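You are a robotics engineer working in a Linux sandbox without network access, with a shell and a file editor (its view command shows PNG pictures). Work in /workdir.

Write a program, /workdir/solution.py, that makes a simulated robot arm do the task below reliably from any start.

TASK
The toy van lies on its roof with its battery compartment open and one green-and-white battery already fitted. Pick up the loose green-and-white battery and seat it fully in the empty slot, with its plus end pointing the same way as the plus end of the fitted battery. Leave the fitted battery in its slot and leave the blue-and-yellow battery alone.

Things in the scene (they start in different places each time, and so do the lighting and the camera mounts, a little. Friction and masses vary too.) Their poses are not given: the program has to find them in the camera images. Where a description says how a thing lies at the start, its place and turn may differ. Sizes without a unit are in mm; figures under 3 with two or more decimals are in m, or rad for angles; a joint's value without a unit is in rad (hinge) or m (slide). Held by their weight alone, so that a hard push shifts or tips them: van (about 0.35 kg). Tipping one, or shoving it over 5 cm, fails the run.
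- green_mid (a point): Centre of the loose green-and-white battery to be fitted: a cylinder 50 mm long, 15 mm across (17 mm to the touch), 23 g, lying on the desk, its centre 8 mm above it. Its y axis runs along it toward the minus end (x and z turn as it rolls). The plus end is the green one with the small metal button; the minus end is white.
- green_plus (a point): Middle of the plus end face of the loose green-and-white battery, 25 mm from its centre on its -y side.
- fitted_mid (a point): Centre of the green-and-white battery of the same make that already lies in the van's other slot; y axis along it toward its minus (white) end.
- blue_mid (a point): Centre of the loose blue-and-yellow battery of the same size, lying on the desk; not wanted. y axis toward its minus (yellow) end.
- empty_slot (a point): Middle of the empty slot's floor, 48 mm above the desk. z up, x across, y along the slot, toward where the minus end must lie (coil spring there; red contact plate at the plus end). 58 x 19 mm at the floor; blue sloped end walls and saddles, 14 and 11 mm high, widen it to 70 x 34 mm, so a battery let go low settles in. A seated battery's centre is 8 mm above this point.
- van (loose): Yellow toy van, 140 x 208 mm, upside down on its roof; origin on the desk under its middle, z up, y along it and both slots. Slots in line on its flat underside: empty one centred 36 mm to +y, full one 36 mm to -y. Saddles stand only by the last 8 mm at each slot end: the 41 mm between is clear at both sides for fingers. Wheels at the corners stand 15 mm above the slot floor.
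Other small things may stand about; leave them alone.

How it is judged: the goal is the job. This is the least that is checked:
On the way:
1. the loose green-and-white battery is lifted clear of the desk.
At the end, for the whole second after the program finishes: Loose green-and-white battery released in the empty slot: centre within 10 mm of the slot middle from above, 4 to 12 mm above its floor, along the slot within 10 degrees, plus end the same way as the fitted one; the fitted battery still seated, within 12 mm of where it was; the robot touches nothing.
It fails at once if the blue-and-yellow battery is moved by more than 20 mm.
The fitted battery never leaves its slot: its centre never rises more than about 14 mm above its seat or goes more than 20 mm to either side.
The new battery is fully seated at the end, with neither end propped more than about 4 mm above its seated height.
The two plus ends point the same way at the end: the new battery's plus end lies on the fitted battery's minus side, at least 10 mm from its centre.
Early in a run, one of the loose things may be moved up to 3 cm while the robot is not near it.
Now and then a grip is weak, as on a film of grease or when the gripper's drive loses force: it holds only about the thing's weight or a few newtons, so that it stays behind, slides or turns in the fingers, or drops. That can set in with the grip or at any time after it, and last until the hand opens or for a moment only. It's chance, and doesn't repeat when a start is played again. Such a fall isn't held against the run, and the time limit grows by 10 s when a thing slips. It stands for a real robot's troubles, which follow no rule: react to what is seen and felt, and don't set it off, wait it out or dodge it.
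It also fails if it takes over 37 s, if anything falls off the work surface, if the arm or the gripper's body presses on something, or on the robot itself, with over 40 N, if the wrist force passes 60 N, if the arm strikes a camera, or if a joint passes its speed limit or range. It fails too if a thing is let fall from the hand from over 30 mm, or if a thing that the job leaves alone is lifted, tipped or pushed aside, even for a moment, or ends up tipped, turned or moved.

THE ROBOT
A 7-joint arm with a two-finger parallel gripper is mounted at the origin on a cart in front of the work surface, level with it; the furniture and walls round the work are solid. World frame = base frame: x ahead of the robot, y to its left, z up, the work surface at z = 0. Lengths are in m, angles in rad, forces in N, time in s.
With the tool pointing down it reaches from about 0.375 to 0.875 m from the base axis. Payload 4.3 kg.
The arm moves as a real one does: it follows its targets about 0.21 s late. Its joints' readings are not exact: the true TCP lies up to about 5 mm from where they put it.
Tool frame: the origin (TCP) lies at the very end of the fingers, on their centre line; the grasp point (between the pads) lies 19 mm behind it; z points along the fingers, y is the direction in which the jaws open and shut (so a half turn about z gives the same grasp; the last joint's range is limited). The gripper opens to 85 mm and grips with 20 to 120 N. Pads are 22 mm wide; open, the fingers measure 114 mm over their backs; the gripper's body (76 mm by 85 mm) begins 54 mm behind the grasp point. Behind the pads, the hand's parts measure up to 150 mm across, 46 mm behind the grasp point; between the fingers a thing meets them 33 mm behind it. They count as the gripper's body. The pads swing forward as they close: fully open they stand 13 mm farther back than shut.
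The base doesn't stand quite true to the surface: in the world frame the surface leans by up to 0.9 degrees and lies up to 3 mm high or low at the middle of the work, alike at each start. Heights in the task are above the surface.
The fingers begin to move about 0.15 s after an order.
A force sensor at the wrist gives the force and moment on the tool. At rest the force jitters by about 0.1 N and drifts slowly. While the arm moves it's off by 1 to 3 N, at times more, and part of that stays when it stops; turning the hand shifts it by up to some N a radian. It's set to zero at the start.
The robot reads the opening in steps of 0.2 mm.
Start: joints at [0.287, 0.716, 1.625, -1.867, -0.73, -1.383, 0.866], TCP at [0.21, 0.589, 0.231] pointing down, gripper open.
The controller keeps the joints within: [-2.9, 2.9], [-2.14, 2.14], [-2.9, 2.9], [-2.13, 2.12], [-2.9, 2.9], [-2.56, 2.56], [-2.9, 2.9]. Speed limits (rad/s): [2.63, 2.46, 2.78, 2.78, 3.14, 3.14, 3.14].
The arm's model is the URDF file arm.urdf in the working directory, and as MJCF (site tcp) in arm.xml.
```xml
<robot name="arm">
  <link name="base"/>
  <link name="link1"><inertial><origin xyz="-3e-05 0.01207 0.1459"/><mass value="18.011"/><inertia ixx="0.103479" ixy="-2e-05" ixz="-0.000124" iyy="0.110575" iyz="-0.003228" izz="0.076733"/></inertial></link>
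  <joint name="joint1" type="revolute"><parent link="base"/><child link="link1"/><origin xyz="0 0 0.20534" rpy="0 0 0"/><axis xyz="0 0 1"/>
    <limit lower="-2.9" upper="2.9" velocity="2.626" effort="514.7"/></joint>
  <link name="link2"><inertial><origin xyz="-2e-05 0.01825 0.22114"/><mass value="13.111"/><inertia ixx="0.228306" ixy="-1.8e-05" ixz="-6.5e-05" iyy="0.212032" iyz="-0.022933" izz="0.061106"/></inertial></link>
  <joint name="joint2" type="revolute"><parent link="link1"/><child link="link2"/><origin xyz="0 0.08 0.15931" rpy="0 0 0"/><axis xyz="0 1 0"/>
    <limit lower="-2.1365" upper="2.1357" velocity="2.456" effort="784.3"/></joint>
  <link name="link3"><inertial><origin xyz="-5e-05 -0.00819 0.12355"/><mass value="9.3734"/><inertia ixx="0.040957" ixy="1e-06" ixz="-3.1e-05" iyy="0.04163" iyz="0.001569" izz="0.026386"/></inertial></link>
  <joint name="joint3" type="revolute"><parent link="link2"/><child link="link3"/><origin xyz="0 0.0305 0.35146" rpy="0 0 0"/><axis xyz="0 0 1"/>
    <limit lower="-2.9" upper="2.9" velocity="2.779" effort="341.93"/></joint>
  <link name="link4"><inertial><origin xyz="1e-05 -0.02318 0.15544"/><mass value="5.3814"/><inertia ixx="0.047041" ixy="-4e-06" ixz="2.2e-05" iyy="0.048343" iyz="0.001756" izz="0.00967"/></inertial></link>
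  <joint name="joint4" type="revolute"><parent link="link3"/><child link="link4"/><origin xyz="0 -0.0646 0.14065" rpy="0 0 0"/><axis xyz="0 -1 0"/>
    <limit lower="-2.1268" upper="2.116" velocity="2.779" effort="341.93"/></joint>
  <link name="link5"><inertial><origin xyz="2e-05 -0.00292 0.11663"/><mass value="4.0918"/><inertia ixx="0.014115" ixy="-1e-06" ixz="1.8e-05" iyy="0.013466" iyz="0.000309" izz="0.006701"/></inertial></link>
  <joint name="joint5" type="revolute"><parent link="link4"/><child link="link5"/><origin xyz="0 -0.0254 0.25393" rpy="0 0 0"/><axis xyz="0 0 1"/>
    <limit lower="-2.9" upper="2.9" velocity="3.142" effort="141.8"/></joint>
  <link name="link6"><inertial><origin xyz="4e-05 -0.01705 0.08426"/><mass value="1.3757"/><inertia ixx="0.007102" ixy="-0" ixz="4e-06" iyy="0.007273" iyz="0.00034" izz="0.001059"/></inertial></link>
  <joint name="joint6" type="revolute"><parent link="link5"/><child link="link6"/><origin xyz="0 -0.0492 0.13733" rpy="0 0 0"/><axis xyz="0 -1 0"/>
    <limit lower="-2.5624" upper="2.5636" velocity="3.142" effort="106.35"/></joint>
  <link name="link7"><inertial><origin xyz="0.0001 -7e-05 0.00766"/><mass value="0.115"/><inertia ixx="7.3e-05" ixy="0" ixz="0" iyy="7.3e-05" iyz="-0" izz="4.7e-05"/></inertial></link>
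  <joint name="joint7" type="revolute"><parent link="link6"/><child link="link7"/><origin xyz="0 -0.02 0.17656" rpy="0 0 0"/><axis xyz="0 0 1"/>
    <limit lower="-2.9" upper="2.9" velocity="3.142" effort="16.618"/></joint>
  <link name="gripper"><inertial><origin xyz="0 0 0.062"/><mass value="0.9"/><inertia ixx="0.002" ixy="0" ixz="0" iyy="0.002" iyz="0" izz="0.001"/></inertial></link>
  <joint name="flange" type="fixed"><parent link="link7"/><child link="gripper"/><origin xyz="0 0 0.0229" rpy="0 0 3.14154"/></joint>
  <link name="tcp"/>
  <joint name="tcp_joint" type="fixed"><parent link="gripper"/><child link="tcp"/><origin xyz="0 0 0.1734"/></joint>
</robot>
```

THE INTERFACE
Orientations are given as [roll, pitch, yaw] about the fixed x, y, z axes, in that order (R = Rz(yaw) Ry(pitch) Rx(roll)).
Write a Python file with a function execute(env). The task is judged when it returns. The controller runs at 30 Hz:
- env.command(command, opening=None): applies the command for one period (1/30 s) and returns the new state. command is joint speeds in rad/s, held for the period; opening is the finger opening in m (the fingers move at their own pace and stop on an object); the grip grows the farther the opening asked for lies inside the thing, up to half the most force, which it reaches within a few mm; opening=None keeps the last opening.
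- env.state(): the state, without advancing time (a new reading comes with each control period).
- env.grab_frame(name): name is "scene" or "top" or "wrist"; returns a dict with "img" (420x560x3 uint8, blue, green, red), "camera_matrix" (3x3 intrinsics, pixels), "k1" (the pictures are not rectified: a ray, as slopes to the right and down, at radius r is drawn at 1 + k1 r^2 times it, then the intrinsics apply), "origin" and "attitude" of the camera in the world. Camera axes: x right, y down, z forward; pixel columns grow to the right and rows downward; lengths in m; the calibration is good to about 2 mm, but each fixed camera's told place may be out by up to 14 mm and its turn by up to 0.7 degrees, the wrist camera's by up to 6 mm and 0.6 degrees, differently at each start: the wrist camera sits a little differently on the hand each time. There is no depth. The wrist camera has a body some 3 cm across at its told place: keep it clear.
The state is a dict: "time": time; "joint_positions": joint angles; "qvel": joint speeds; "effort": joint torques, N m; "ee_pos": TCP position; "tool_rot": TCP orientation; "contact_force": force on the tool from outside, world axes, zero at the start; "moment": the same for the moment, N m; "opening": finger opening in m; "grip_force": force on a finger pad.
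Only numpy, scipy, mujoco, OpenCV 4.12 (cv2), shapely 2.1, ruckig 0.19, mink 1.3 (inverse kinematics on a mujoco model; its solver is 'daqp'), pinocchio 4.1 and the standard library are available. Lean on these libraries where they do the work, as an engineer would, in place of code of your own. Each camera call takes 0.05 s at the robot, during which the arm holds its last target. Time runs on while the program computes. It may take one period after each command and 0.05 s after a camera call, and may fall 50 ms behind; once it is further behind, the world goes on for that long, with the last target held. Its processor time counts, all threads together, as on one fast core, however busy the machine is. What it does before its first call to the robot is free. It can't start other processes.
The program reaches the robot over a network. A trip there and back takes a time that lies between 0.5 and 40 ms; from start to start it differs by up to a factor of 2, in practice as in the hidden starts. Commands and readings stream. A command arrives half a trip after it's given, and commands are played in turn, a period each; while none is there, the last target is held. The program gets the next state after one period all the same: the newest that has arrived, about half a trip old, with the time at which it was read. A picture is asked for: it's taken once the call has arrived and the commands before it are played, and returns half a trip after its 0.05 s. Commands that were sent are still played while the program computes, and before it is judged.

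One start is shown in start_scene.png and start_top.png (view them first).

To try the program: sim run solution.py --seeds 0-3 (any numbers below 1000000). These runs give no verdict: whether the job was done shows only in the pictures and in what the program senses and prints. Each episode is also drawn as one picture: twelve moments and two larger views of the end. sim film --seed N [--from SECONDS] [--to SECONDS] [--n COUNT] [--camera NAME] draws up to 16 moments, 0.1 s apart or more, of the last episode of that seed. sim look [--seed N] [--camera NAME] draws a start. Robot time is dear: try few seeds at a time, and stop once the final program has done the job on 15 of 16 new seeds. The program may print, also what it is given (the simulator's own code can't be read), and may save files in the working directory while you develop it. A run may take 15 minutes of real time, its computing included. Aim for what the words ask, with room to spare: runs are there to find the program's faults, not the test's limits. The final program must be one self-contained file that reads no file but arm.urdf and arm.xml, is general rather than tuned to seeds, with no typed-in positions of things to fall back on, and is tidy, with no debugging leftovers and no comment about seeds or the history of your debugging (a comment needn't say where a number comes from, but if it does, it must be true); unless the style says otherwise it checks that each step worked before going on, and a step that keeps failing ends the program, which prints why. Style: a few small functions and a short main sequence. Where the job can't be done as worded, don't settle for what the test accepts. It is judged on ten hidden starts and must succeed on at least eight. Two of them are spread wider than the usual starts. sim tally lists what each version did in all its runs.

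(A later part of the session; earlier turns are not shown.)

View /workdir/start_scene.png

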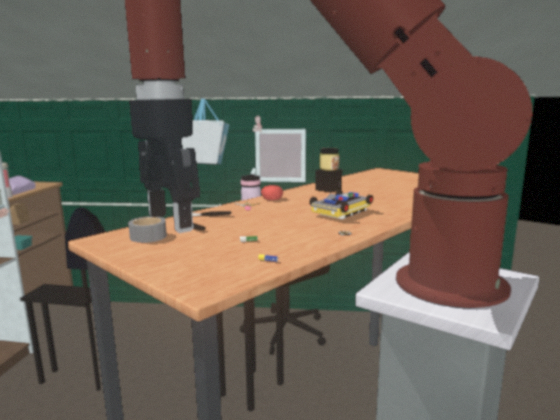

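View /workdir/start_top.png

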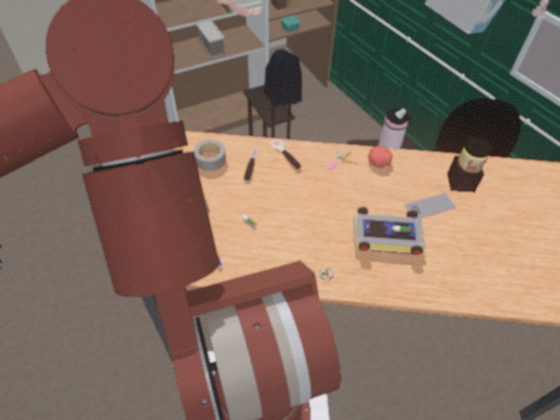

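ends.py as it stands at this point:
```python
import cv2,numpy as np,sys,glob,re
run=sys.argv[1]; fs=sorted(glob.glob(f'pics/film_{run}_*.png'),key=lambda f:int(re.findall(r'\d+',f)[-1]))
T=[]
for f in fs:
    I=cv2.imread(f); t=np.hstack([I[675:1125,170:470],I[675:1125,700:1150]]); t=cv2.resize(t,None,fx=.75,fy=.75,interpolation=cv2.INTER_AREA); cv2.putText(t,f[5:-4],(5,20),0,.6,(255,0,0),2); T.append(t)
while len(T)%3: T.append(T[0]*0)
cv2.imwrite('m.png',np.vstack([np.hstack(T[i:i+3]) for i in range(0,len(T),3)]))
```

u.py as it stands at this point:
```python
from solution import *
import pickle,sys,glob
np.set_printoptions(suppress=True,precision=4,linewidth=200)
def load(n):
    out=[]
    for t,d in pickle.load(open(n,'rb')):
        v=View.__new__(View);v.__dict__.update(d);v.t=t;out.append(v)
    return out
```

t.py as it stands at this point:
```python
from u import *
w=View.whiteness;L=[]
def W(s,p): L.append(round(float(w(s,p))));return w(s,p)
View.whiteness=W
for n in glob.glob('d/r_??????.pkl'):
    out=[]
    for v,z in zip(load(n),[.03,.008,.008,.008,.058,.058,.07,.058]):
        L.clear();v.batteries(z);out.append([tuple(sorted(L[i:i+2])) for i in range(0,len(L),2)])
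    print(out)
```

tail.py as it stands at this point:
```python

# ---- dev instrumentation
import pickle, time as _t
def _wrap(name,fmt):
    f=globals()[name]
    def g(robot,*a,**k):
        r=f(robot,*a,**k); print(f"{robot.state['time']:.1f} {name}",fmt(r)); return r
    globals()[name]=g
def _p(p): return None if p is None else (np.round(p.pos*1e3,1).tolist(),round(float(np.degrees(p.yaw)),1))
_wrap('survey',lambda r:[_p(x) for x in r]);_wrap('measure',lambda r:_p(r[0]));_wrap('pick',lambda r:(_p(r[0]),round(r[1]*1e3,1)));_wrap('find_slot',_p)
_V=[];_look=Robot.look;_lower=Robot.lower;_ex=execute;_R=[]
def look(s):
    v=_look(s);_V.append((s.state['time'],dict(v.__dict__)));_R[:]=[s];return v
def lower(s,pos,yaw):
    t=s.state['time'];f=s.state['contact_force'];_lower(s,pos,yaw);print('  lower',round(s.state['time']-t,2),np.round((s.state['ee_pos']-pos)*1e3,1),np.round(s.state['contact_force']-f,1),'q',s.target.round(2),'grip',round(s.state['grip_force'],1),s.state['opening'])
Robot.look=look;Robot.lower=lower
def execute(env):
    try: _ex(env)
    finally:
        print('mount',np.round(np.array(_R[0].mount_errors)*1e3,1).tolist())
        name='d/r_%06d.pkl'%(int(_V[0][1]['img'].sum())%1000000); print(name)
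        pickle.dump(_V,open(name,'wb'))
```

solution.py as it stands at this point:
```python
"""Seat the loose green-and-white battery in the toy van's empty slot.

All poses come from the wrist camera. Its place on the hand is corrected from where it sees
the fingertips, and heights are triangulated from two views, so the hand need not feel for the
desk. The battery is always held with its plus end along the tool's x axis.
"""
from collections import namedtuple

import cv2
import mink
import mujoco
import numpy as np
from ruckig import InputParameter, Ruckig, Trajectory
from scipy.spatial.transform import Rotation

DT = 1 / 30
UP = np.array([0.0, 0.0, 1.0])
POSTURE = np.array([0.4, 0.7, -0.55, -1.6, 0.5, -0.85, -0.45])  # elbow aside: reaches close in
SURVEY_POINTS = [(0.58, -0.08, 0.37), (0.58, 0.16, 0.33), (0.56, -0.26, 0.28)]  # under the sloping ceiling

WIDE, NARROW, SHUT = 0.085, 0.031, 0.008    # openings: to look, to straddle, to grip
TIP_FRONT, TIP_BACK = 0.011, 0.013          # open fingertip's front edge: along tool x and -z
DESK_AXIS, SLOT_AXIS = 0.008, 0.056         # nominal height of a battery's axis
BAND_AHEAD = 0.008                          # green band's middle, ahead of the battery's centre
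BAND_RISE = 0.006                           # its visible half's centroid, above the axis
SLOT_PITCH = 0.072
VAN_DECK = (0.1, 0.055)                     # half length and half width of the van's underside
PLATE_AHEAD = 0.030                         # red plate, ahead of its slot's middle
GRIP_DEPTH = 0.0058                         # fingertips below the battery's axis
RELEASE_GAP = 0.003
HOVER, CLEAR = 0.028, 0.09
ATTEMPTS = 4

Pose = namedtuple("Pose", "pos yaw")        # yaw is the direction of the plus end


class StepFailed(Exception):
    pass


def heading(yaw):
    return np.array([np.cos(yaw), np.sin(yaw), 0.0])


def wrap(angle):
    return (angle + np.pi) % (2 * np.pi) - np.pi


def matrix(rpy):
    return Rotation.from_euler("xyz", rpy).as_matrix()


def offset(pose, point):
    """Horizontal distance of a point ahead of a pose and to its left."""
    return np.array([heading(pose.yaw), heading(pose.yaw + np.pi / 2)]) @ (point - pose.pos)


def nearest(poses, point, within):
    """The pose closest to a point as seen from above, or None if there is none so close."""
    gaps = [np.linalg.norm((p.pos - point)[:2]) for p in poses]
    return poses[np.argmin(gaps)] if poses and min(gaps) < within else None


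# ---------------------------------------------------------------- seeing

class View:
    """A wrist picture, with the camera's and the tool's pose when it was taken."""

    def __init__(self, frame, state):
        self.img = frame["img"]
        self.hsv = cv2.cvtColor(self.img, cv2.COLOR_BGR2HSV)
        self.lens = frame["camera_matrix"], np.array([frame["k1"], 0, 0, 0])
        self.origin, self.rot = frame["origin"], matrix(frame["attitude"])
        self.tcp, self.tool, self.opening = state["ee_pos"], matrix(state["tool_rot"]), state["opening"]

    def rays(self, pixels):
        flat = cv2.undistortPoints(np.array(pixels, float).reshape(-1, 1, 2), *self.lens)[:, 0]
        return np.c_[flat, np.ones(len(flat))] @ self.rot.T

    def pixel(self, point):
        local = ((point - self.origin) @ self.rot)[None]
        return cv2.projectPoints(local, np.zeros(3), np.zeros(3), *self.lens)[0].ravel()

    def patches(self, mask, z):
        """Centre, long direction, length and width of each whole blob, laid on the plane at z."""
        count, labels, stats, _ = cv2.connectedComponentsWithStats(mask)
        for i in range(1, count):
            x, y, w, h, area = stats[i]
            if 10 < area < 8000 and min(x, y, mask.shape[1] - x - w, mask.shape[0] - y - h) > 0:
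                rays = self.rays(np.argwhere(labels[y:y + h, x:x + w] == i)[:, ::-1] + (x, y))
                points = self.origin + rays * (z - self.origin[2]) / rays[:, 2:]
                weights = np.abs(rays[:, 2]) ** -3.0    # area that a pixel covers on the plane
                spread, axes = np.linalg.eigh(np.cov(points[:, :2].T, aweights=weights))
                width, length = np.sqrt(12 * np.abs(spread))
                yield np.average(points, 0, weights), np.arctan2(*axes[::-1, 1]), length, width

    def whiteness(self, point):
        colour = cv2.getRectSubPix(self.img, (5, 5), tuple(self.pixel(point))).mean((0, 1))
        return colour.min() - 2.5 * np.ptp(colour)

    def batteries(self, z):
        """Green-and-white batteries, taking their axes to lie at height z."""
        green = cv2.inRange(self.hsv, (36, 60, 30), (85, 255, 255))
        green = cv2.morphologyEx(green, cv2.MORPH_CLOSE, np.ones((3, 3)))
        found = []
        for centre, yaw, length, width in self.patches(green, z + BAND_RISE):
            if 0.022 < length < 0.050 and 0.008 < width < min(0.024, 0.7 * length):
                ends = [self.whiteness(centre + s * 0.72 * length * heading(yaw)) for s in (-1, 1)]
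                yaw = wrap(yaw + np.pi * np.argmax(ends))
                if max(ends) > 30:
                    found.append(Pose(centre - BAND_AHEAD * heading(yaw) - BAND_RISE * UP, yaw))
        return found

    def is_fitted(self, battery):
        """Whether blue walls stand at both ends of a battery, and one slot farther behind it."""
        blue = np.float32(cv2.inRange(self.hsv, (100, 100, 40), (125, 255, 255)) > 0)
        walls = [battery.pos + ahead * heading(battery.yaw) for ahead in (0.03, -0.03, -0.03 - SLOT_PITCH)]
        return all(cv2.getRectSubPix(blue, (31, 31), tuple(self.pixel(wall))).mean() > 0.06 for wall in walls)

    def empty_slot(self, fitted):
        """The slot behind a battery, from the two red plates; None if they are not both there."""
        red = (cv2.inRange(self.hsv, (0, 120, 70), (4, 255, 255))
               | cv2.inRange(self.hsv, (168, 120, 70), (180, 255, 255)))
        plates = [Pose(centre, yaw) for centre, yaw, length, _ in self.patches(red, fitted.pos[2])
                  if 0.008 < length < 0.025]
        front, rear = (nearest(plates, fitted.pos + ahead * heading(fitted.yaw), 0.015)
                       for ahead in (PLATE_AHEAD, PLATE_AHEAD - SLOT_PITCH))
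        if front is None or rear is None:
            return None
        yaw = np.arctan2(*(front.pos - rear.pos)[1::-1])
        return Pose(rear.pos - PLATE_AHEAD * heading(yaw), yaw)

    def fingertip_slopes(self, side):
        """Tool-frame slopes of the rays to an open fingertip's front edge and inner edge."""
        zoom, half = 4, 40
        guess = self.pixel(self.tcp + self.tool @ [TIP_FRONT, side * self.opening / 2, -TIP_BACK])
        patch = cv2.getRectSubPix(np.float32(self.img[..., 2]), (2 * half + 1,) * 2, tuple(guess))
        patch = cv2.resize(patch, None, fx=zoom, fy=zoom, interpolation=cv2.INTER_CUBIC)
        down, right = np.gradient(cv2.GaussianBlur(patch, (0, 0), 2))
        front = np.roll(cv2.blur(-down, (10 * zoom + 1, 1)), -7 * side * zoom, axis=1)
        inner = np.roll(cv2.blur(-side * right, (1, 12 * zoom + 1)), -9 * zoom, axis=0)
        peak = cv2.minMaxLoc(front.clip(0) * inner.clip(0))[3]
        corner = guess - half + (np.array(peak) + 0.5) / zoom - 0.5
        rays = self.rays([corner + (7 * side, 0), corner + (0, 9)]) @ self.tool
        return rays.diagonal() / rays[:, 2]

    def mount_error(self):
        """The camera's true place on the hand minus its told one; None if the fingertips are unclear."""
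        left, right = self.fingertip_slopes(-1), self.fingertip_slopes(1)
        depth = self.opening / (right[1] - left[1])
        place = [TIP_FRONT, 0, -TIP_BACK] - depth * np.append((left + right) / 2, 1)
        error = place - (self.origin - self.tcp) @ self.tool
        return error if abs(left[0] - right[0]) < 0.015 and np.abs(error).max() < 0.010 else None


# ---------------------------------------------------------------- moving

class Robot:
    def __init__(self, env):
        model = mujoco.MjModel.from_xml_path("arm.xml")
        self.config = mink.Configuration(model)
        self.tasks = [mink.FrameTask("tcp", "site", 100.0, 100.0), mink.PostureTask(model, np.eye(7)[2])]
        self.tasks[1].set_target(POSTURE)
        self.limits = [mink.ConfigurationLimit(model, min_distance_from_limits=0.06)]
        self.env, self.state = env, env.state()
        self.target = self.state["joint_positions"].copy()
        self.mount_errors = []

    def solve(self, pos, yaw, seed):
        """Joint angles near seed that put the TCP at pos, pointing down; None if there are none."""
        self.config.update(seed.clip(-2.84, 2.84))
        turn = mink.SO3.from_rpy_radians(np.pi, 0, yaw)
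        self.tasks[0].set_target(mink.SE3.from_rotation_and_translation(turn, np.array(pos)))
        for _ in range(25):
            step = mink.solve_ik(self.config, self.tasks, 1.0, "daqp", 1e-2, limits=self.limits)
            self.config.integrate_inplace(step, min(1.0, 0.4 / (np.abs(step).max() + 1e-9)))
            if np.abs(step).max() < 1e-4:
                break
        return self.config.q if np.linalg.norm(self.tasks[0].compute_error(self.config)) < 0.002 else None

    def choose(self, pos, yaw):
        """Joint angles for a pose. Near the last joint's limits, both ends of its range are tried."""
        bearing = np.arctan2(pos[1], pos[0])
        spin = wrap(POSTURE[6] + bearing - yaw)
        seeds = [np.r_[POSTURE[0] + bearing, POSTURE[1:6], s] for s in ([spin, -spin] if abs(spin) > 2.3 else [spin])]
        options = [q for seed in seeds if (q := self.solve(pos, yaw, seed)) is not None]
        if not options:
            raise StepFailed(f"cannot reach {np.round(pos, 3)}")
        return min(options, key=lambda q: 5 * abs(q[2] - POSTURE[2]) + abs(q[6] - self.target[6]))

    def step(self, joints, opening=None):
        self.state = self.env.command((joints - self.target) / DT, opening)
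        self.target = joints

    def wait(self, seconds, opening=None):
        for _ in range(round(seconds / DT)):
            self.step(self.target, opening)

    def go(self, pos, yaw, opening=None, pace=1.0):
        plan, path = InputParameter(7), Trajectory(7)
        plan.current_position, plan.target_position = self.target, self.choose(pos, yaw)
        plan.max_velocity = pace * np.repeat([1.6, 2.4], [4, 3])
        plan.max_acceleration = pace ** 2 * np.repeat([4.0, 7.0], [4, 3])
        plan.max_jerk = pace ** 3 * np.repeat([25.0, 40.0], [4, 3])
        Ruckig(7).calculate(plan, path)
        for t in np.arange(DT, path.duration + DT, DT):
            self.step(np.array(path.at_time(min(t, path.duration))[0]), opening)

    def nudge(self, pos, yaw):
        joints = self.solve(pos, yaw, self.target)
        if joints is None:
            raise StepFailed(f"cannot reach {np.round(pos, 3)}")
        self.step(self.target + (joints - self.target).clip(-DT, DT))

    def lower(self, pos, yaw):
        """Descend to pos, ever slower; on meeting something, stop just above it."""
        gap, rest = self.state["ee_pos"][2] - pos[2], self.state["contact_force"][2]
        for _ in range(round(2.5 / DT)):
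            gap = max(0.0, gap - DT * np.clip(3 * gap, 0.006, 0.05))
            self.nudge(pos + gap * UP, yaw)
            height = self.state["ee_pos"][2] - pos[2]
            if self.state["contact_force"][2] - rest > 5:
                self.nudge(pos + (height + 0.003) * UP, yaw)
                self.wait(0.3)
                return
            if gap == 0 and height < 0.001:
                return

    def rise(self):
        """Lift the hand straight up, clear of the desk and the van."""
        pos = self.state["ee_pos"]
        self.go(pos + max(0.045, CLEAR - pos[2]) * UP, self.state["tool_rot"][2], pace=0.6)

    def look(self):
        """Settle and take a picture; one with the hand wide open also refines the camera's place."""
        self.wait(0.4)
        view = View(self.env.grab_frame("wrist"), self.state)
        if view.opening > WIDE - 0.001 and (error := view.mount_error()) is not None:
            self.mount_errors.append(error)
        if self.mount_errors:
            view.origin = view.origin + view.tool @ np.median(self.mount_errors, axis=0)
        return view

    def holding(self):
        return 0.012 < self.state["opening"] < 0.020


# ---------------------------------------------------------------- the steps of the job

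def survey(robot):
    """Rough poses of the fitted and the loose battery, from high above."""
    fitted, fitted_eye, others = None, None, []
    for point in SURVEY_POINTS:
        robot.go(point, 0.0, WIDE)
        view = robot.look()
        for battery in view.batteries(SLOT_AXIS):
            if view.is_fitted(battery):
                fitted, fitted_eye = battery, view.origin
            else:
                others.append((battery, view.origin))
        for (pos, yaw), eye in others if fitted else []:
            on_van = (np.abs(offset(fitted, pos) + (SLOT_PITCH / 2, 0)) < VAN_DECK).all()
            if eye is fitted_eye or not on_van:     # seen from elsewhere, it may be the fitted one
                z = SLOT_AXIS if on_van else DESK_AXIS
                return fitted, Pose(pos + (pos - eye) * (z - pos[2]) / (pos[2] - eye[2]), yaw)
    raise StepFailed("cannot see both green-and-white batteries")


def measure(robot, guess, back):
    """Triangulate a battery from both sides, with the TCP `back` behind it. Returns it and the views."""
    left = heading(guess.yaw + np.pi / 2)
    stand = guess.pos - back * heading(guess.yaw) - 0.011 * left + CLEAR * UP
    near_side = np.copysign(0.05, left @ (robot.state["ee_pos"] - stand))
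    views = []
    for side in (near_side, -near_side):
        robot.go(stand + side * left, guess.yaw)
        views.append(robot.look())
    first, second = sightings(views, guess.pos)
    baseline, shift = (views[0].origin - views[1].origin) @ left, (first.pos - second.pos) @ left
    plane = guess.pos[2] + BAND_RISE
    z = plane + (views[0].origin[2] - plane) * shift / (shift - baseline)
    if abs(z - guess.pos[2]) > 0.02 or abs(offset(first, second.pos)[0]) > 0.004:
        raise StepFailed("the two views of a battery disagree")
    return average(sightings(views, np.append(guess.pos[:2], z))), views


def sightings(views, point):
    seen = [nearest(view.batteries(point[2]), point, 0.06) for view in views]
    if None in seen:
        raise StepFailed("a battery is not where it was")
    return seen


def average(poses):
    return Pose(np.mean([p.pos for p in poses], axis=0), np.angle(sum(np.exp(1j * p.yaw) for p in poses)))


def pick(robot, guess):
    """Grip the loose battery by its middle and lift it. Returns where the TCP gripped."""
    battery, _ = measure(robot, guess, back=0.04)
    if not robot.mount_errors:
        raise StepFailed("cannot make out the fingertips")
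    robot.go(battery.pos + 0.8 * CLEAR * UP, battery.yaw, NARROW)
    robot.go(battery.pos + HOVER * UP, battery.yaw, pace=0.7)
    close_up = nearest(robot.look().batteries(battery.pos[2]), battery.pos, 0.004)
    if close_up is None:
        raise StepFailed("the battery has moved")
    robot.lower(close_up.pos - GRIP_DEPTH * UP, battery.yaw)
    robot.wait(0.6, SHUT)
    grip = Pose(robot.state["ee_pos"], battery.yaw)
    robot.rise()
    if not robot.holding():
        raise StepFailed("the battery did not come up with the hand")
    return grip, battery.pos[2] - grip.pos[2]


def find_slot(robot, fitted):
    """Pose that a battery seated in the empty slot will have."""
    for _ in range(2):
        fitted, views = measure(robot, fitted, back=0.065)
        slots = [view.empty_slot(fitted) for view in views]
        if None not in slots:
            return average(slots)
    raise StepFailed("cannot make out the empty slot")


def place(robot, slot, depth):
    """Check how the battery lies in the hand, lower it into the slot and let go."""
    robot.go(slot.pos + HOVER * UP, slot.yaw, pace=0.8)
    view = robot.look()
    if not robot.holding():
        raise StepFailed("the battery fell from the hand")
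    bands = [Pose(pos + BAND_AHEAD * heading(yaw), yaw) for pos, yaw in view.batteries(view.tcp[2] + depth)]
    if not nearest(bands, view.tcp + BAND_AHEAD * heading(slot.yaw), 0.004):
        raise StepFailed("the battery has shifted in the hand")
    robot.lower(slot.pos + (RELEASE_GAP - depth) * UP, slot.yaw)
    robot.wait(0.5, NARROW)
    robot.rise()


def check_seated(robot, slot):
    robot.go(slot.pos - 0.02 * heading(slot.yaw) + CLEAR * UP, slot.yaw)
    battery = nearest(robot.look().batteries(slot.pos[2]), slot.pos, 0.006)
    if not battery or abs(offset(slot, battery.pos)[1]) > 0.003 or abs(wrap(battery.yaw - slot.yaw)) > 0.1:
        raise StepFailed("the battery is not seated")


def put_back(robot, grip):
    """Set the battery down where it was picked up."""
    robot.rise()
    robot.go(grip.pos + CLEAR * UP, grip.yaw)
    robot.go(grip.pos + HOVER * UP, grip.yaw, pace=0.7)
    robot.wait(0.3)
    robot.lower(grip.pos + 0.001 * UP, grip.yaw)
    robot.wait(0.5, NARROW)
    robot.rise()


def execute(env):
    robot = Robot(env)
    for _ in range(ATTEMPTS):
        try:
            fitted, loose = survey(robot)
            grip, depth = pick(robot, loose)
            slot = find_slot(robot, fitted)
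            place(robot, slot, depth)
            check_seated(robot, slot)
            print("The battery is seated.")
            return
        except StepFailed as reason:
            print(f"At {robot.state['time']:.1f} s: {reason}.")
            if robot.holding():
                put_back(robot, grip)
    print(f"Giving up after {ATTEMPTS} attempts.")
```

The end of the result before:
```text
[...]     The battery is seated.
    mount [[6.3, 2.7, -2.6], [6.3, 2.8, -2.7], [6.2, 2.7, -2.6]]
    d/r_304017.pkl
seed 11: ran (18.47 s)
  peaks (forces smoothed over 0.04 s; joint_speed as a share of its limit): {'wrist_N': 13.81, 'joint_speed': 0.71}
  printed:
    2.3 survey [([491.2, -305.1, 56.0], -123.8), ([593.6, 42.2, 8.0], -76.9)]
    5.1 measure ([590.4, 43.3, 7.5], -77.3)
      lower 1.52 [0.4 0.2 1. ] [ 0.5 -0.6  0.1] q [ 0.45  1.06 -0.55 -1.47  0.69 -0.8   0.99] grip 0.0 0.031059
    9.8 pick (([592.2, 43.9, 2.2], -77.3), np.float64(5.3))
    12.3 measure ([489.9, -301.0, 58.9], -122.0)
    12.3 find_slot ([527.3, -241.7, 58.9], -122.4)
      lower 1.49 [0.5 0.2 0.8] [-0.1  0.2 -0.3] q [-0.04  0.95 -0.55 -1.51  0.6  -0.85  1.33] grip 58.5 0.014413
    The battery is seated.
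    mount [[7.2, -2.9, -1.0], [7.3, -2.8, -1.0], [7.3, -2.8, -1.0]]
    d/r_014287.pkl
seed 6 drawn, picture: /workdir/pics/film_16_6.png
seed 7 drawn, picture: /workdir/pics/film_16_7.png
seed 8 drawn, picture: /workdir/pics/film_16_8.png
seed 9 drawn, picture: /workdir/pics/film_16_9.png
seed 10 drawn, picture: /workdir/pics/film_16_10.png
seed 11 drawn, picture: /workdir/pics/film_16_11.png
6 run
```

```bash
cd /workdir; python3 ends.py 16; cat >> tail.py <<'E'
_step=Robot.step;_last=[None]
def step(s,j,o=None):
    _step(s,j,o);f=s.state['contact_force']
    if _last[0] is not None and np.linalg.norm(f-_last[0])>3: print('    F',round(s.state['time'],2),f.round(1),'z',round(s.state['ee_pos'][2]*1e3,1),'op',round(s.state['opening']*1e3,1),round(s.state['grip_force']))
    _last[0]=f
Robot.step=step
E
cat solution.py tail.py > dev.py; sim run dev.py --seeds 12-15 | grep -v -e mount -e drawn
```

View /workdir/m.png

```text
seed 12: ran (19.04 s)
  peaks (forces smoothed over 0.04 s; joint_speed as a share of its limit): {'wrist_N': 14.26, 'joint_speed': 0.76}
  printed:
    2.3 survey [([602.6, -301.5, 56.0], -110.6), ([519.2, 247.0, 8.0], 84.1)]
    5.0 measure ([513.2, 247.2, 8.8], 79.7)
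      lower 1.45 [-0.4  0.3  1. ] [-0.3  0.3 -0.4] q [ 0.84  1.03 -0.55 -1.54  0.7  -0.77 -1.4 ] grip 0.0 0.031059
        F 8.37 [-1.3  0.3 11.1] z 3.3 op 15.4 30
        F 8.4 [-2.5  1.5 17.6] z 3.3 op 14.4 58
        F 8.43 [-2.7  2.2 14.6] z 3.3 op 14.4 58
        F 9.0 [-1.8 -1.2  8.2] z 3.4 op 14.4 58
        F 9.03 [-0.4  0.2 -0.7] z 3.6 op 14.4 59
    9.7 pick (([513.2, 247.7, 3.3], 79.7), np.float64(5.5))
    12.9 measure ([602.8, -304.6, 58.3], -111.7)
    12.9 find_slot ([630.3, -237.2, 58.3], -112.3)
      lower 1.48 [0.4 0.1 0.9] [-0.5  0.1 -0. ] q [-0.04  1.08 -0.55 -1.22  0.58 -1.    1.3 ] grip 58.6 0.014413
    The battery is seated.
    d/r_568230.pkl
seed 13: ran (20.47 s)
  peaks (forces smoothed over 0.04 s; joint_speed as a share of its limit): {'wrist_N': 19.17, 'joint_speed': 0.76}
  printed:
    2.3 survey [([589.8, -157.5, 56.0], -106.8), ([419.3, 212.9, 8.0], 153.3)]
        F 3.18 [1.  0.8 0.2] z 260.1 op 85.1 0
    5.5 measure ([404.8, 192.5, 11.1], 157.4)
      lower 1.52 [0.3 0.4 0.8] [-0.3  0.   0.1] q [ 0.84  0.86 -0.45 -1.9   0.7  -0.54 -2.84] grip 0.0 0.031059
        F 9.13 [ 0.7 -1.2 11.7] z 5.6 op 15.4 29
        F 9.17 [-0.3 -0.2 20.5] z 5.6 op 14.4 58
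        F 9.73 [-0.3  1.8 14.1] z 5.7 op 14.4 58
        F 9.77 [ 0.7 -0.2  6.3] z 5.8 op 14.2 58
        F 9.8 [ 2.1 -1.7  0.1] z 6.1 op 14.2 59
    10.4 pick (([404.3, 191.0, 5.7], 157.4), np.float64(5.5))
    14.3 measure ([584.7, -156.9, 57.8], -106.3)
    14.3 find_slot ([604.1, -90.0, 57.8], -106.3)
      lower 1.52 [0.5 0.8 0.9] [ 0.6 -0.2 -0.1] q [ 0.22  0.99 -0.55 -1.42  0.6  -0.9   1.35] grip 58.6 0.01421
    The battery is seated.
    d/r_821954.pkl
seed 14: ran (19.5 s)
  peaks (forces smoothed over 0.04 s; joint_speed as a share of its limit): {'wrist_N': 18.89, 'joint_speed': 0.76}
  printed:
    2.3 survey [([582.7, -248.9, 56.0], -65.1), ([449.0, 204.4, 8.0], -152.6)]
    5.6 measure ([460.8, 197.4, 11.5], -150.5)
      lower 1.48 [0.  0.6 0.9] [-0.1  0.3  0. ] q [ 0.83  0.96 -0.55 -1.73  0.76 -0.67  2.48] grip 0.0 0.031059
        F 9.1 [-0.9  1.2 10.9] z 5.9 op 15.4 29
        F 9.13 [-1.8  1.3 20. ] z 5.9 op 14.2 59
        F 9.73 [-2.4  0.3 14.6] z 6.0 op 14.2 58
        F 9.77 [ 0.1  1.1 -1.2] z 6.2 op 14.2 59
    10.4 pick (([461.3, 197.2, 5.9], -150.5), np.float64(5.6))
    13.3 measure ([580.8, -252.0, 59.8], -64.6)
    13.3 find_slot ([550.9, -187.5, 59.8], -65.3)
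      lower 1.45 [0.6 0.4 0.9] [0.1 0.3 0.1] q [ 0.06  0.95 -0.55 -1.51  0.6  -0.85  0.43] grip 58.6 0.01421
    The battery is seated.
    d/r_762544.pkl
seed 15: ran (18.57 s)
  peaks (forces smoothed over 0.04 s; joint_speed as a share of its limit): {'wrist_N': 17.36, 'joint_speed': 0.6}
  printed:
    2.3 survey [([515.6, -196.7, 56.0], -123.2), ([406.9, 252.0, 8.0], -20.3)]
    5.0 measure ([410.0, 247.1, 9.7], -18.4)
      lower 1.48 [0.  0.7 0.9] [0.1 0.2 0.1] q [ 0.98  0.95 -0.55 -1.79  0.79 -0.64  0.28] grip 0.0 0.031059
        F 8.47 [-0.1 -1.3 11.6] z 4.1 op 15.4 30
        F 8.5 [-1.9 -1.8 19.3] z 4.1 op 14.4 58
        F 9.1 [-1.9 -2.3 13.8] z 4.2 op 14.4 58
        F 9.13 [ 0.5 -1.4 -0.2] z 4.4 op 14.4 59
    9.8 pick (([410.6, 248.2, 4.1], -18.4), np.float64(5.6))
    12.5 measure ([516.1, -197.1, 58.8], -121.2)
    12.5 find_slot ([554.3, -134.8, 58.8], -121.4)
      lower 1.48 [0.4 0.  0.9] [ 0.7 -0.1 -0.1] q [ 0.16  0.94 -0.55 -1.54  0.61 -0.83  1.49] grip 58.5 0.014413
    The battery is seated.
    d/r_005112.pkl
4 run
```

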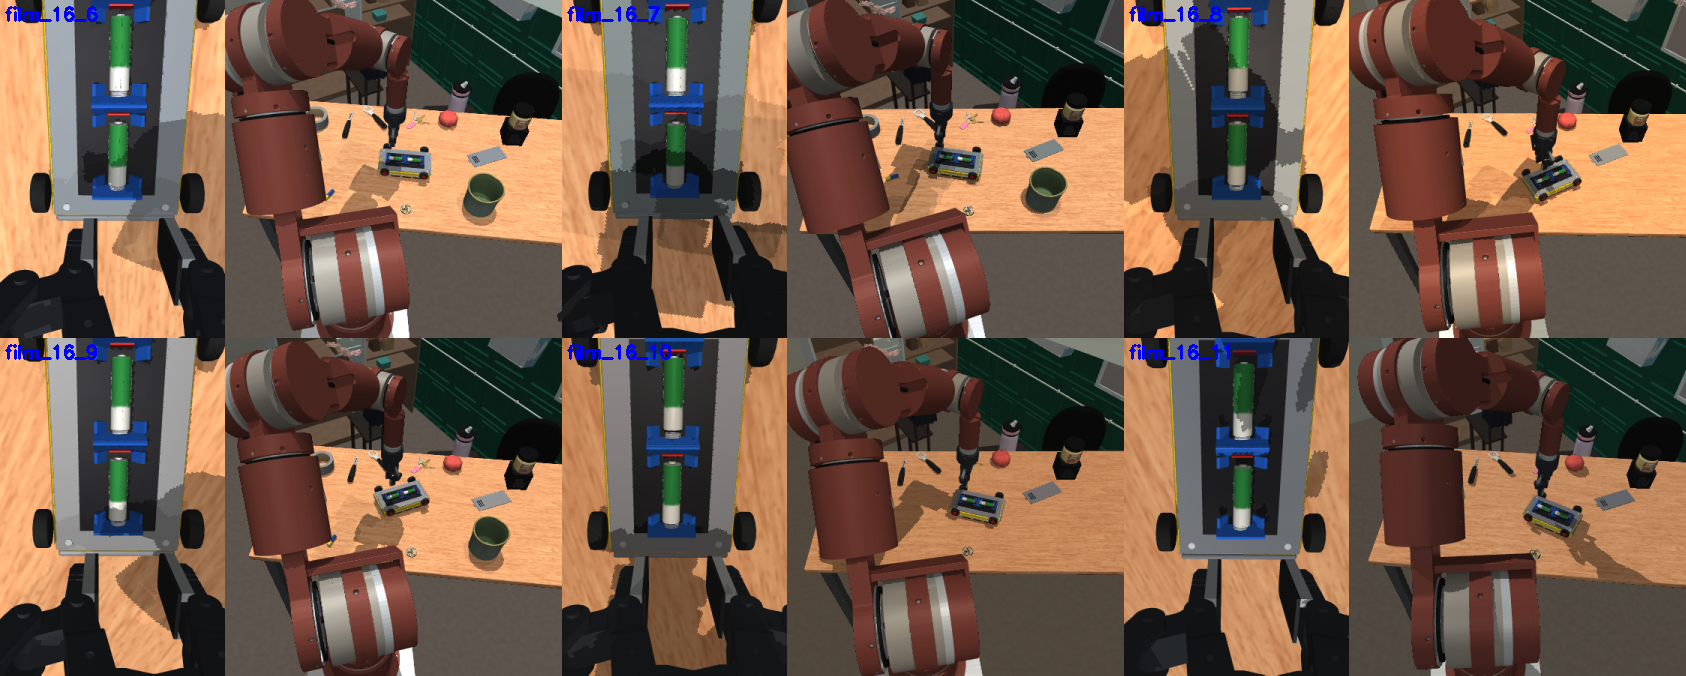

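```bash
cd /workdir; cat > t.py <<'E'
from u import *
import solution as S
np.set_printoptions(precision=1)
def plates(v,f):
    red = (cv2.inRange(v.hsv, (0, 120, 70), (4, 255, 255))| cv2.inRange(v.hsv, (168, 120, 70), (180, 255, 255)))
    P=[Pose(c,y) for c,y,l,_ in v.patches(red,f.pos[2]) if .008<l<.025]
    return [nearest(P,f.pos+a*heading(f.yaw),.015) for a in (.03,-.042)]
class R:
    def __init__(s,V): s.V=iter(V);s.state={'ee_pos':np.zeros(3)}
    def go(s,*a):pass
    def look(s): return next(s.V)
for n in sorted(glob.glob('d/r_??????.pkl')):
    V=load(n)
    if len(V)!=8: continue
    g=nearest(V[4].batteries(.056),V[4].origin,.08); g=average([g,nearest(V[5].batteries(.056),g.pos,.02)])
    f,_=measure(R(V[4:6]),g,0);o=[]
    for v in V[4:]:
        a,b=plates(v,f)
        if a and b:
            D=v.origin[2]-f.pos[2];o.append(1e3*(D-D*.072/np.linalg.norm(a.pos-b.pos)))
        else:o.append(np.nan)
    sl=average([v.empty_slot(f) for v in V[4:6]])
    print(n,np.array(o),[offset(sl,b.pos)*1e3 for b in V[7].batteries(f.pos[2])],offset(sl,f.pos)*1e3,offset(sl,V[7].empty_slot(f).pos)*1e3 if V[7].empty_slot(f) else None)
E
python3 t.py
```

```text
d/r_001312.pkl [ 0.2  0.1 -0.7  nan] [array([72.3,  0.4]), array([-2.7,  0.5])] [72.3  0. ] None
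d/r_005112.pkl [ 0.   0.  -0.3  nan] [array([72.9,  0. ]), array([-1. ,  0.3])] [73.1 -0. ] None
d/r_014287.pkl [-0.9  0.2 -1.2  0.7] [array([70.1,  0.4]), array([-1.2, -0.7])] [70.1  0.2] [-0.1 -0.4]
d/r_079438.pkl [-1.  -0.4 -1.1 -0.9] [array([70.4,  0.5]), array([-3.1, -0.8])] [70.8  0.3] [0.1 0.5]
d/r_261077.pkl [-0.2 -0.2 -0.2  nan] [array([71. ,  0.2]), array([-0.7,  0.2])] [71.1  0.1] None
d/r_304017.pkl [-0.5 -0.6 -0.6 -0.6] [array([72.9,  0.3]), array([-0.2,  0.7])] [73.1 -0.1] [0. 0.]
d/r_354294.pkl [-0.3 -0.7 -0.8  nan] [array([71.8,  0.6]), array([0. , 0.2])] [71.8  0.5] None
d/r_533281.pkl [-0.7 -1.  -1.4  nan] [array([69.5,  0.2]), array([0.2, 0.7])] [69.9  0.2] None
d/r_568230.pkl [-0.3 -0.2 -0.7  nan] [array([72.6,  0.3]), array([-3.1,  0.5])] [72.7  0.1] None
d/r_730066.pkl [-1.1 -1.3 -1.7 -1.1] [array([71.4,  0.3]), array([ 0.1, -0.1])] [72.   0.2] [-0.4 -0.4]
d/r_762544.pkl [-1.5 -1.8 -1.8 -1.3] [array([70.9,  0.3]), array([0.1, 0.9])] [71.1  0.3] [-0.3 -0.2]
d/r_821954.pkl [-1.  -0.6 -0.   nan] [array([69.6,  0.4]), array([-0.7, -0.3])] [69.7  0.2] None
d/r_846851.pkl [ 0.2 -0.1 -0.4  nan] [array([72.1,  0.3]), array([-2. , -0.4])] [72.2  0.3] None
d/r_955488.pkl [-0.6  0.   0.1  nan] [array([70.1,  0.5]), array([-1.6,  0. ])] [70.2  0. ] None
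```

```bash
cd /workdir; python3 - <<'E'
s=open('solution.py').read()
def rep(a,b):
    global s
    assert s.count(a)==1,a
    s=s.replace(a,b)
rep('''the fingertips, and heights are triangulated from two views, so the hand need not feel for the
desk. The battery is always held with its plus end along the tool's x axis.''','''the fingertips. The loose battery's height is triangulated and the slot's follows from the spacing
of the red plates, so the hand need not feel for either. The battery is always held with its plus
end along the tool's x axis.''')
rep("RELEASE_GAP = 0.003\nHOVER, CLEAR = 0.028, 0.09\n","RELEASE_GAP = 0.004                         # battery above its seat when let go\nHOVER, CLEAR = 0.028, 0.09                  # TCP above a battery: for a close look, for travel\n")
rep("def __init__(self, frame, state):","def __init__(self, frame, state, mount_errors):")
rep('''        self.origin, self.rot = frame["origin"], matrix(frame["attitude"])
''','''        self.told_origin, self.rot = frame["origin"], matrix(frame["attitude"])
''')
rep('''state["opening"]

    def rays''','''state["opening"]
        self.mount_errors = mount_errors    # shared, so all views use the latest calibration

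    @property
    def origin(self):
        return self.told_origin + self.tool @ np.median(self.mount_errors or [np.zeros(3)], axis=0)

    def rays''')
rep("error = place - (self.origin - self.tcp)","error = place - (self.told_origin - self.tcp)")
rep('''self.state)
        if view.opening''','''self.state, self.mount_errors)
        if view.opening''')
rep('''        if self.mount_errors:
            view.origin = view.origin + view.tool @ np.median(self.mount_errors, axis=0)
''','')
rep('''        yaw = np.arctan2(*(front.pos - rear.pos)[1::-1])
        return Pose(rear.pos - PLATE_AHEAD * heading(yaw), yaw)
''','''        span = front.pos - rear.pos
        plate = self.origin + (rear.pos - self.origin) * SLOT_PITCH / np.linalg.norm(span)
        yaw = np.arctan2(span[1], span[0])
        return Pose(plate - PLATE_AHEAD * heading(yaw), yaw) if abs(plate[2] - SLOT_AXIS) < 0.012 else None
''')
a=s.index("def survey(");
s=s[:a]+'''def over_van(fitted, point):
    return (np.abs(offset(fitted, point) + (SLOT_PITCH / 2, 0)) < VAN_DECK).all()


def survey(robot):
    """Rough poses of the fitted and the loose battery, from high above."""
    fitted, van_view, others = None, None, []
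    for point in SURVEY_POINTS:
        robot.go(point, 0.0, WIDE)
        view = robot.look()
        for battery in view.batteries(SLOT_AXIS):
            if view.is_fitted(battery):
                fitted, van_view = battery, view
            else:
                others.append((battery, view))
        for (pos, yaw), source in others if fitted else []:
            if not over_van(fitted, pos):
                ray = pos - source.origin
                return fitted, Pose(pos + ray * (DESK_AXIS - pos[2]) / ray[2], yaw)
            if source is van_view:          # in another view it could be the fitted one again
                return fitted, Pose(pos, yaw)
    raise StepFailed("cannot see both green-and-white batteries")


def sightings(views, point):
    seen = [nearest(view.batteries(point[2]), point, 0.06) for view in views]
    if None in seen:
        raise StepFailed("the loose battery is not where it was")
    return seen


def triangulate(robot, guess):
    """The loose battery's pose, height included, from a view on each side of it."""
    left = heading(guess.yaw + np.pi / 2)
    stand = guess.pos - 0.04 * heading(guess.yaw) - 0.011 * left + CLEAR * UP
    near_side = np.copysign(0.05, left @ (robot.state["ee_pos"] - stand))
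    views = []
    for side in (near_side, -near_side):
        robot.go(stand + side * left, guess.yaw)
        views.append(robot.look())
    if not robot.mount_errors:
        raise StepFailed("cannot make out the fingertips")
    first, second = sightings(views, guess.pos)
    baseline, shift = (views[0].origin - views[1].origin) @ left, (first.pos - second.pos) @ left
    plane = guess.pos[2] + BAND_RISE
    z = plane + (views[0].origin[2] - plane) * shift / (shift - baseline)
    if not -0.012 < z - guess.pos[2] < 0.02 or abs(offset(first, second.pos)[0]) > 0.004:
        raise StepFailed("the two views of the loose battery disagree")
    first, second = sightings(views, np.append(guess.pos[:2], z))
    return Pose((first.pos + second.pos) / 2, first.yaw + wrap(second.yaw - first.yaw) / 2)


def pick(robot, battery, fitted):
    """Grip a battery by its middle and lift it. Returns the TCP's pose at the grip."""
    reach = 0.04 * heading(battery.yaw + np.pi / 2)
    if battery.pos[2] < SLOT_AXIS / 2 and any(over_van(fitted, battery.pos + s * reach) for s in (-1, 1)):
        raise StepFailed("no room for the fingers between the loose battery and the van")
    robot.go(battery.pos + 0.8 * CLEAR * UP, battery.yaw, NARROW)
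    robot.go(battery.pos + HOVER * UP, battery.yaw, pace=0.7)
    close_up = nearest(robot.look().batteries(battery.pos[2]), battery.pos, 0.004)
    if close_up is None:
        raise StepFailed("the loose battery has moved")
    robot.lower(close_up.pos - GRIP_DEPTH * UP, battery.yaw)
    robot.wait(0.6, SHUT)
    grip = Pose(robot.state["ee_pos"], battery.yaw)
    robot.rise()
    if not robot.holding():
        raise StepFailed("the battery did not come up with the hand")
    return grip


def find_slot(robot, fitted):
    """Carry the battery over the van. Returns the pose it will have when seated."""
    height = CLEAR
    for _ in range(3):
        robot.go(fitted.pos - 0.058 * heading(fitted.yaw) + height * UP, fitted.yaw)
        view = robot.look()
        if not robot.holding():
            raise StepFailed("the battery fell from the hand")
        seen = nearest(view.batteries(SLOT_AXIS), fitted.pos, 0.05)
        if seen and np.linalg.norm(seen.pos - fitted.pos) < 0.015 and (slot := view.empty_slot(seen)):
            return slot
        fitted, height = (seen, CLEAR) if seen else (fitted, 1.6 * CLEAR)
    raise StepFailed("cannot make out the empty slot")


def place(robot, slot, depth):
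    """Check how the battery lies in the hand, lower it into the slot and let go."""
    robot.go(slot.pos + HOVER * UP, slot.yaw, pace=0.8)
    view = robot.look()
    bands = [Pose(pos + BAND_AHEAD * heading(yaw), yaw) for pos, yaw in view.batteries(view.tcp[2] + depth)]
    if not (robot.holding() and nearest(bands, view.tcp + BAND_AHEAD * heading(slot.yaw), 0.004)):
        raise StepFailed("the battery has slipped in the hand")
    robot.lower(slot.pos + (RELEASE_GAP - depth) * UP, slot.yaw)
    robot.wait(0.5, NARROW)
    robot.rise()


def check_seated(robot, slot):
    robot.go(slot.pos - 0.02 * heading(slot.yaw) + CLEAR * UP, slot.yaw)
    battery = nearest(robot.look().batteries(slot.pos[2]), slot.pos, 0.006)
    if not battery or abs(offset(slot, battery.pos)[1]) > 0.003 or abs(wrap(battery.yaw - slot.yaw)) > 0.12:
        raise StepFailed("the battery is not seated")


def put_back(robot, grip):
    """Set the battery down where it was picked up."""
    robot.rise()
    robot.go(grip.pos + CLEAR * UP, grip.yaw)
    robot.go(grip.pos + HOVER * UP, grip.yaw, pace=0.7)
    robot.wait(0.3)
    robot.lower(grip.pos + 0.001 * UP, grip.yaw)
    robot.wait(0.5, NARROW)
    robot.rise()


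def execute(env):
    robot = Robot(env)
    for _ in range(ATTEMPTS):
        try:
            fitted, guess = survey(robot)
            battery = triangulate(robot, guess)
            grip = pick(robot, battery, fitted)
            slot = find_slot(robot, fitted)
            place(robot, slot, depth=battery.pos[2] - grip.pos[2])
            check_seated(robot, slot)
            print("The battery is seated.")
            return
        except StepFailed as reason:
            print(f"At {robot.state['time']:.1f} s: {reason}.")
            if robot.holding():
                put_back(robot, grip)
    print(f"Giving up after {ATTEMPTS} attempts.")
'''
open('solution.py','w').write(s)
t=open('tail.py').read()
t=t.replace("_wrap('measure',lambda r:_p(r[0]));_wrap('pick',lambda r:(_p(r[0]),round(r[1]*1e3,1)))","_wrap('triangulate',_p);_wrap('pick',_p)").replace(">3: print",">12: print")
open('tail.py','w').write(t)
E
# fault injections (development only), first attempt only
cat > fA.py <<'E'

_go=Robot.go;_fs=find_slot;_n=[0]
def find_slot(robot,fitted):
    _n[0]+=1
    if _n[0]==1: fitted=Pose(fitted.pos-0.032*heading(fitted.yaw),fitted.yaw)   # van moved forward
    else: fitted=Pose(fitted.pos+0.032*heading(fitted.yaw),fitted.yaw)
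    return _fs(robot,fitted)
_lw=Robot.lower;_k=[0]
def lw(s,pos,yaw):
    _k[0]+=1
    _lw(s,pos+(0.010*heading(yaw) if _k[0]==1 else 0),yaw)   # off-centre grip
Robot.lower=lw
E
cat > fB.py <<'E'

_pl=place;_n=[0]
def place(robot,slot,depth):
    _n[0]+=1
    if _n[0]==1:   # falls out at the hover, askew
        robot.go(slot.pos+.022*UP+.006*heading(slot.yaw),slot.yaw+.6,pace=.8);robot.wait(.3);robot.wait(.4,NARROW);robot.wait(.3,SHUT)
    _pl(robot,slot,depth)
E
cat > fC.py <<'E'

_rs=Robot.rise;_n=[0]
def rs(s):
    _n[0]+=1
    if _n[0]==1:   # falls out during the lift
        s.go(s.state['ee_pos']+.024*UP,s.state['tool_rot'][2],pace=.6);s.wait(.3,NARROW);s.wait(.2,SHUT)
    _rs(s)
Robot.rise=rs
E
for p in A:20 B:21 C:22; do cat solution.py tail.py f${p%:*}.py > dev.py; sim run dev.py --seeds ${p#*:}; done
```

```text
seed 20: ran (37.13 s)
  peaks (forces smoothed over 0.04 s; joint_speed as a share of its limit): {'wrist_N': 11.13, 'joint_speed': 0.76}
  printed:
    2.3 survey [([439.1, -233.4, 56.0], -88.9), ([580.3, 90.3, 8.0], -115.9)]
    5.4 triangulate ([579.3, 64.5, 8.6], -116.0)
      lower 1.52 [0.2 0.3 0.9] [-0.   0.4 -0.1] q [ 0.48  1.04 -0.55 -1.52  0.7  -0.78  1.67] grip 0.0 0.031059
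    10.2 pick ([576.0, 55.6, 3.2], -116.0)
    12.4 find_slot ([439.6, -159.3, 59.7], -88.4)
    At 13.5 s: the battery has slipped in the hand.
      lower 1.27 [-1.  -0.1  0.9] [-0.   0.3  0.3] q [ 0.48  1.04 -0.55 -1.52  0.69 -0.79  1.67] grip 58.5 0.014413
    20.9 survey [([442.4, -231.3, 56.0], -87.8), ([581.4, 67.5, 8.0], -114.9)]
    24.0 triangulate ([579.0, 64.3, 8.5], -115.1)
      lower 1.48 [-0.7 -0.2  0.9] [ 0.3  0.  -0.1] q [ 0.49  1.05 -0.55 -1.5   0.69 -0.79  1.68] grip 0.0 0.031059
    28.7 pick ([579.6, 64.2, 3.1], -115.1)
    31.0 find_slot ([439.7, -159.2, 59.2], -88.5)
      lower 1.42 [0.7 0.4 0.9] [ 0.2 -0.4  0.3] q [ 0.11  0.82 -0.55 -1.83  0.65 -0.68  0.72] grip 58.5 0.014413
    The battery is seated.
    mount [[2.3, -1.4, 2.3], [2.3, -1.4, 2.3], [2.3, -1.4, 2.4], [2.3, -1.4, 2.3]]
    d/r_901106.pkl
seed 20 drawn, picture: /workdir/pics/film_21_20.png
1 run
seed 21: ran (30.56 s)
  peaks (forces smoothed over 0.04 s; joint_speed as a share of its limit): {'wrist_N': 22.19, 'joint_speed': 0.72}
  printed:
    2.3 survey [([444.2, -311.1, 56.0], -118.0), ([611.4, 110.1, 8.0], -72.7)]
    5.1 triangulate ([608.4, 110.0, 8.2], -72.2)
      lower 1.48 [0.1 0.6 0.9] [ 0.6  0.3 -0.2] q [ 0.54  1.09 -0.55 -1.39  0.67 -0.85  1.04] grip 0.0 0.031059
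    9.8 pick ([610.0, 111.2, 2.7], -72.2)
    11.2 find_slot ([474.4, -246.2, 58.9], -118.0)
    At 14.7 s: the battery has slipped in the hand.
    16.3 survey [([444.3, -311.3, 56.0], -118.8), ([465.0, -246.3, 56.0], -83.6)]
    18.9 triangulate ([460.9, -245.9, 58.9], -82.6)
      lower 1.45 [ 0.8 -0.5  4.6] [-0.3  0.9  0.1] q [-0.07  0.88 -0.55 -1.68  0.62 -0.77  0.53] grip 0.2 0.031059
        F 22.34 [ 3.3  0.4 17.6] z 60.2 op 15.6 31
    23.5 pick ([462.7, -246.4, 60.5], -82.6)
    24.7 find_slot ([476.2, -247.0, 59.0], -119.1)
      lower 1.28 [0.5 0.1 0.9] [-0.4  0.2  0.7] q [-0.06  0.89 -0.55 -1.64  0.61 -0.79  1.19] grip 57.4 0.012992
    The battery is seated.
    mount [[0.5, -1.2, 2.0], [0.4, -1.3, 2.1], [0.4, -1.4, 2.0], [0.5, -1.2, 1.9], [0.3, -1.2, 2.3], [2.4, -0.4, -1.7]]
    d/r_109427.pkl
seed 21 drawn, picture: /workdir/pics/film_22_21.png
1 run
seed 22: ran (29.89 s)
  peaks (forces smoothed over 0.04 s; joint_speed as a share of its limit): {'wrist_N': 19.23, 'joint_speed': 0.76}
  printed:
    2.3 survey [([632.0, -311.8, 56.0], -81.2), ([437.7, 146.1, 8.0], 149.0)]
    5.5 triangulate ([431.6, 149.6, 10.9], 151.0)
      lower 1.52 [0.3 0.5 0.9] [-0.1  0.1  0.3] q [ 0.74  0.88 -0.47 -1.88  0.71 -0.56 -2.84] grip 0.0 0.031059
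        F 9.83 [ 1.3 -0.2 -0.2] z 5.7 op 14.2 59
    At 11.6 s: the battery did not come up with the hand.
    13.6 survey [([631.6, -311.9, 56.0], -79.3), ([435.9, 148.5, 8.0], 148.9)]
    16.7 triangulate ([429.8, 152.0, 10.9], 151.1)
      lower 1.52 [0.3 0.5 0.9] [-0.8 -0.6 -0.2] q [ 0.74  0.88 -0.47 -1.88  0.71 -0.56 -2.84] grip 0.0 0.031059
        F 20.34 [-0.2 -0.3 11.8] z 5.5 op 15.4 29
    21.6 pick ([429.5, 151.8, 5.5], 151.1)
    24.0 find_slot ([614.7, -245.1, 58.3], -79.2)
      lower 1.42 [0.6 0.5 1. ] [ 0.5 -0.2 -0.4] q [-0.05  1.06 -0.55 -1.26  0.58 -0.98  0.7 ] grip 58.5 0.01421
    The battery is seated.
    mount [[4.6, -1.8, -1.3], [4.6, -1.8, -1.2], [4.7, -1.8, -1.3], [4.7, -1.8, -1.4], [4.7, -1.8, -1.4], [4.6, -1.8, -1.2]]
    d/r_429414.pkl
seed 22 drawn, picture: /workdir/pics/film_23_22.png
1 run
```

View /workdir/pics/film_22_21.png

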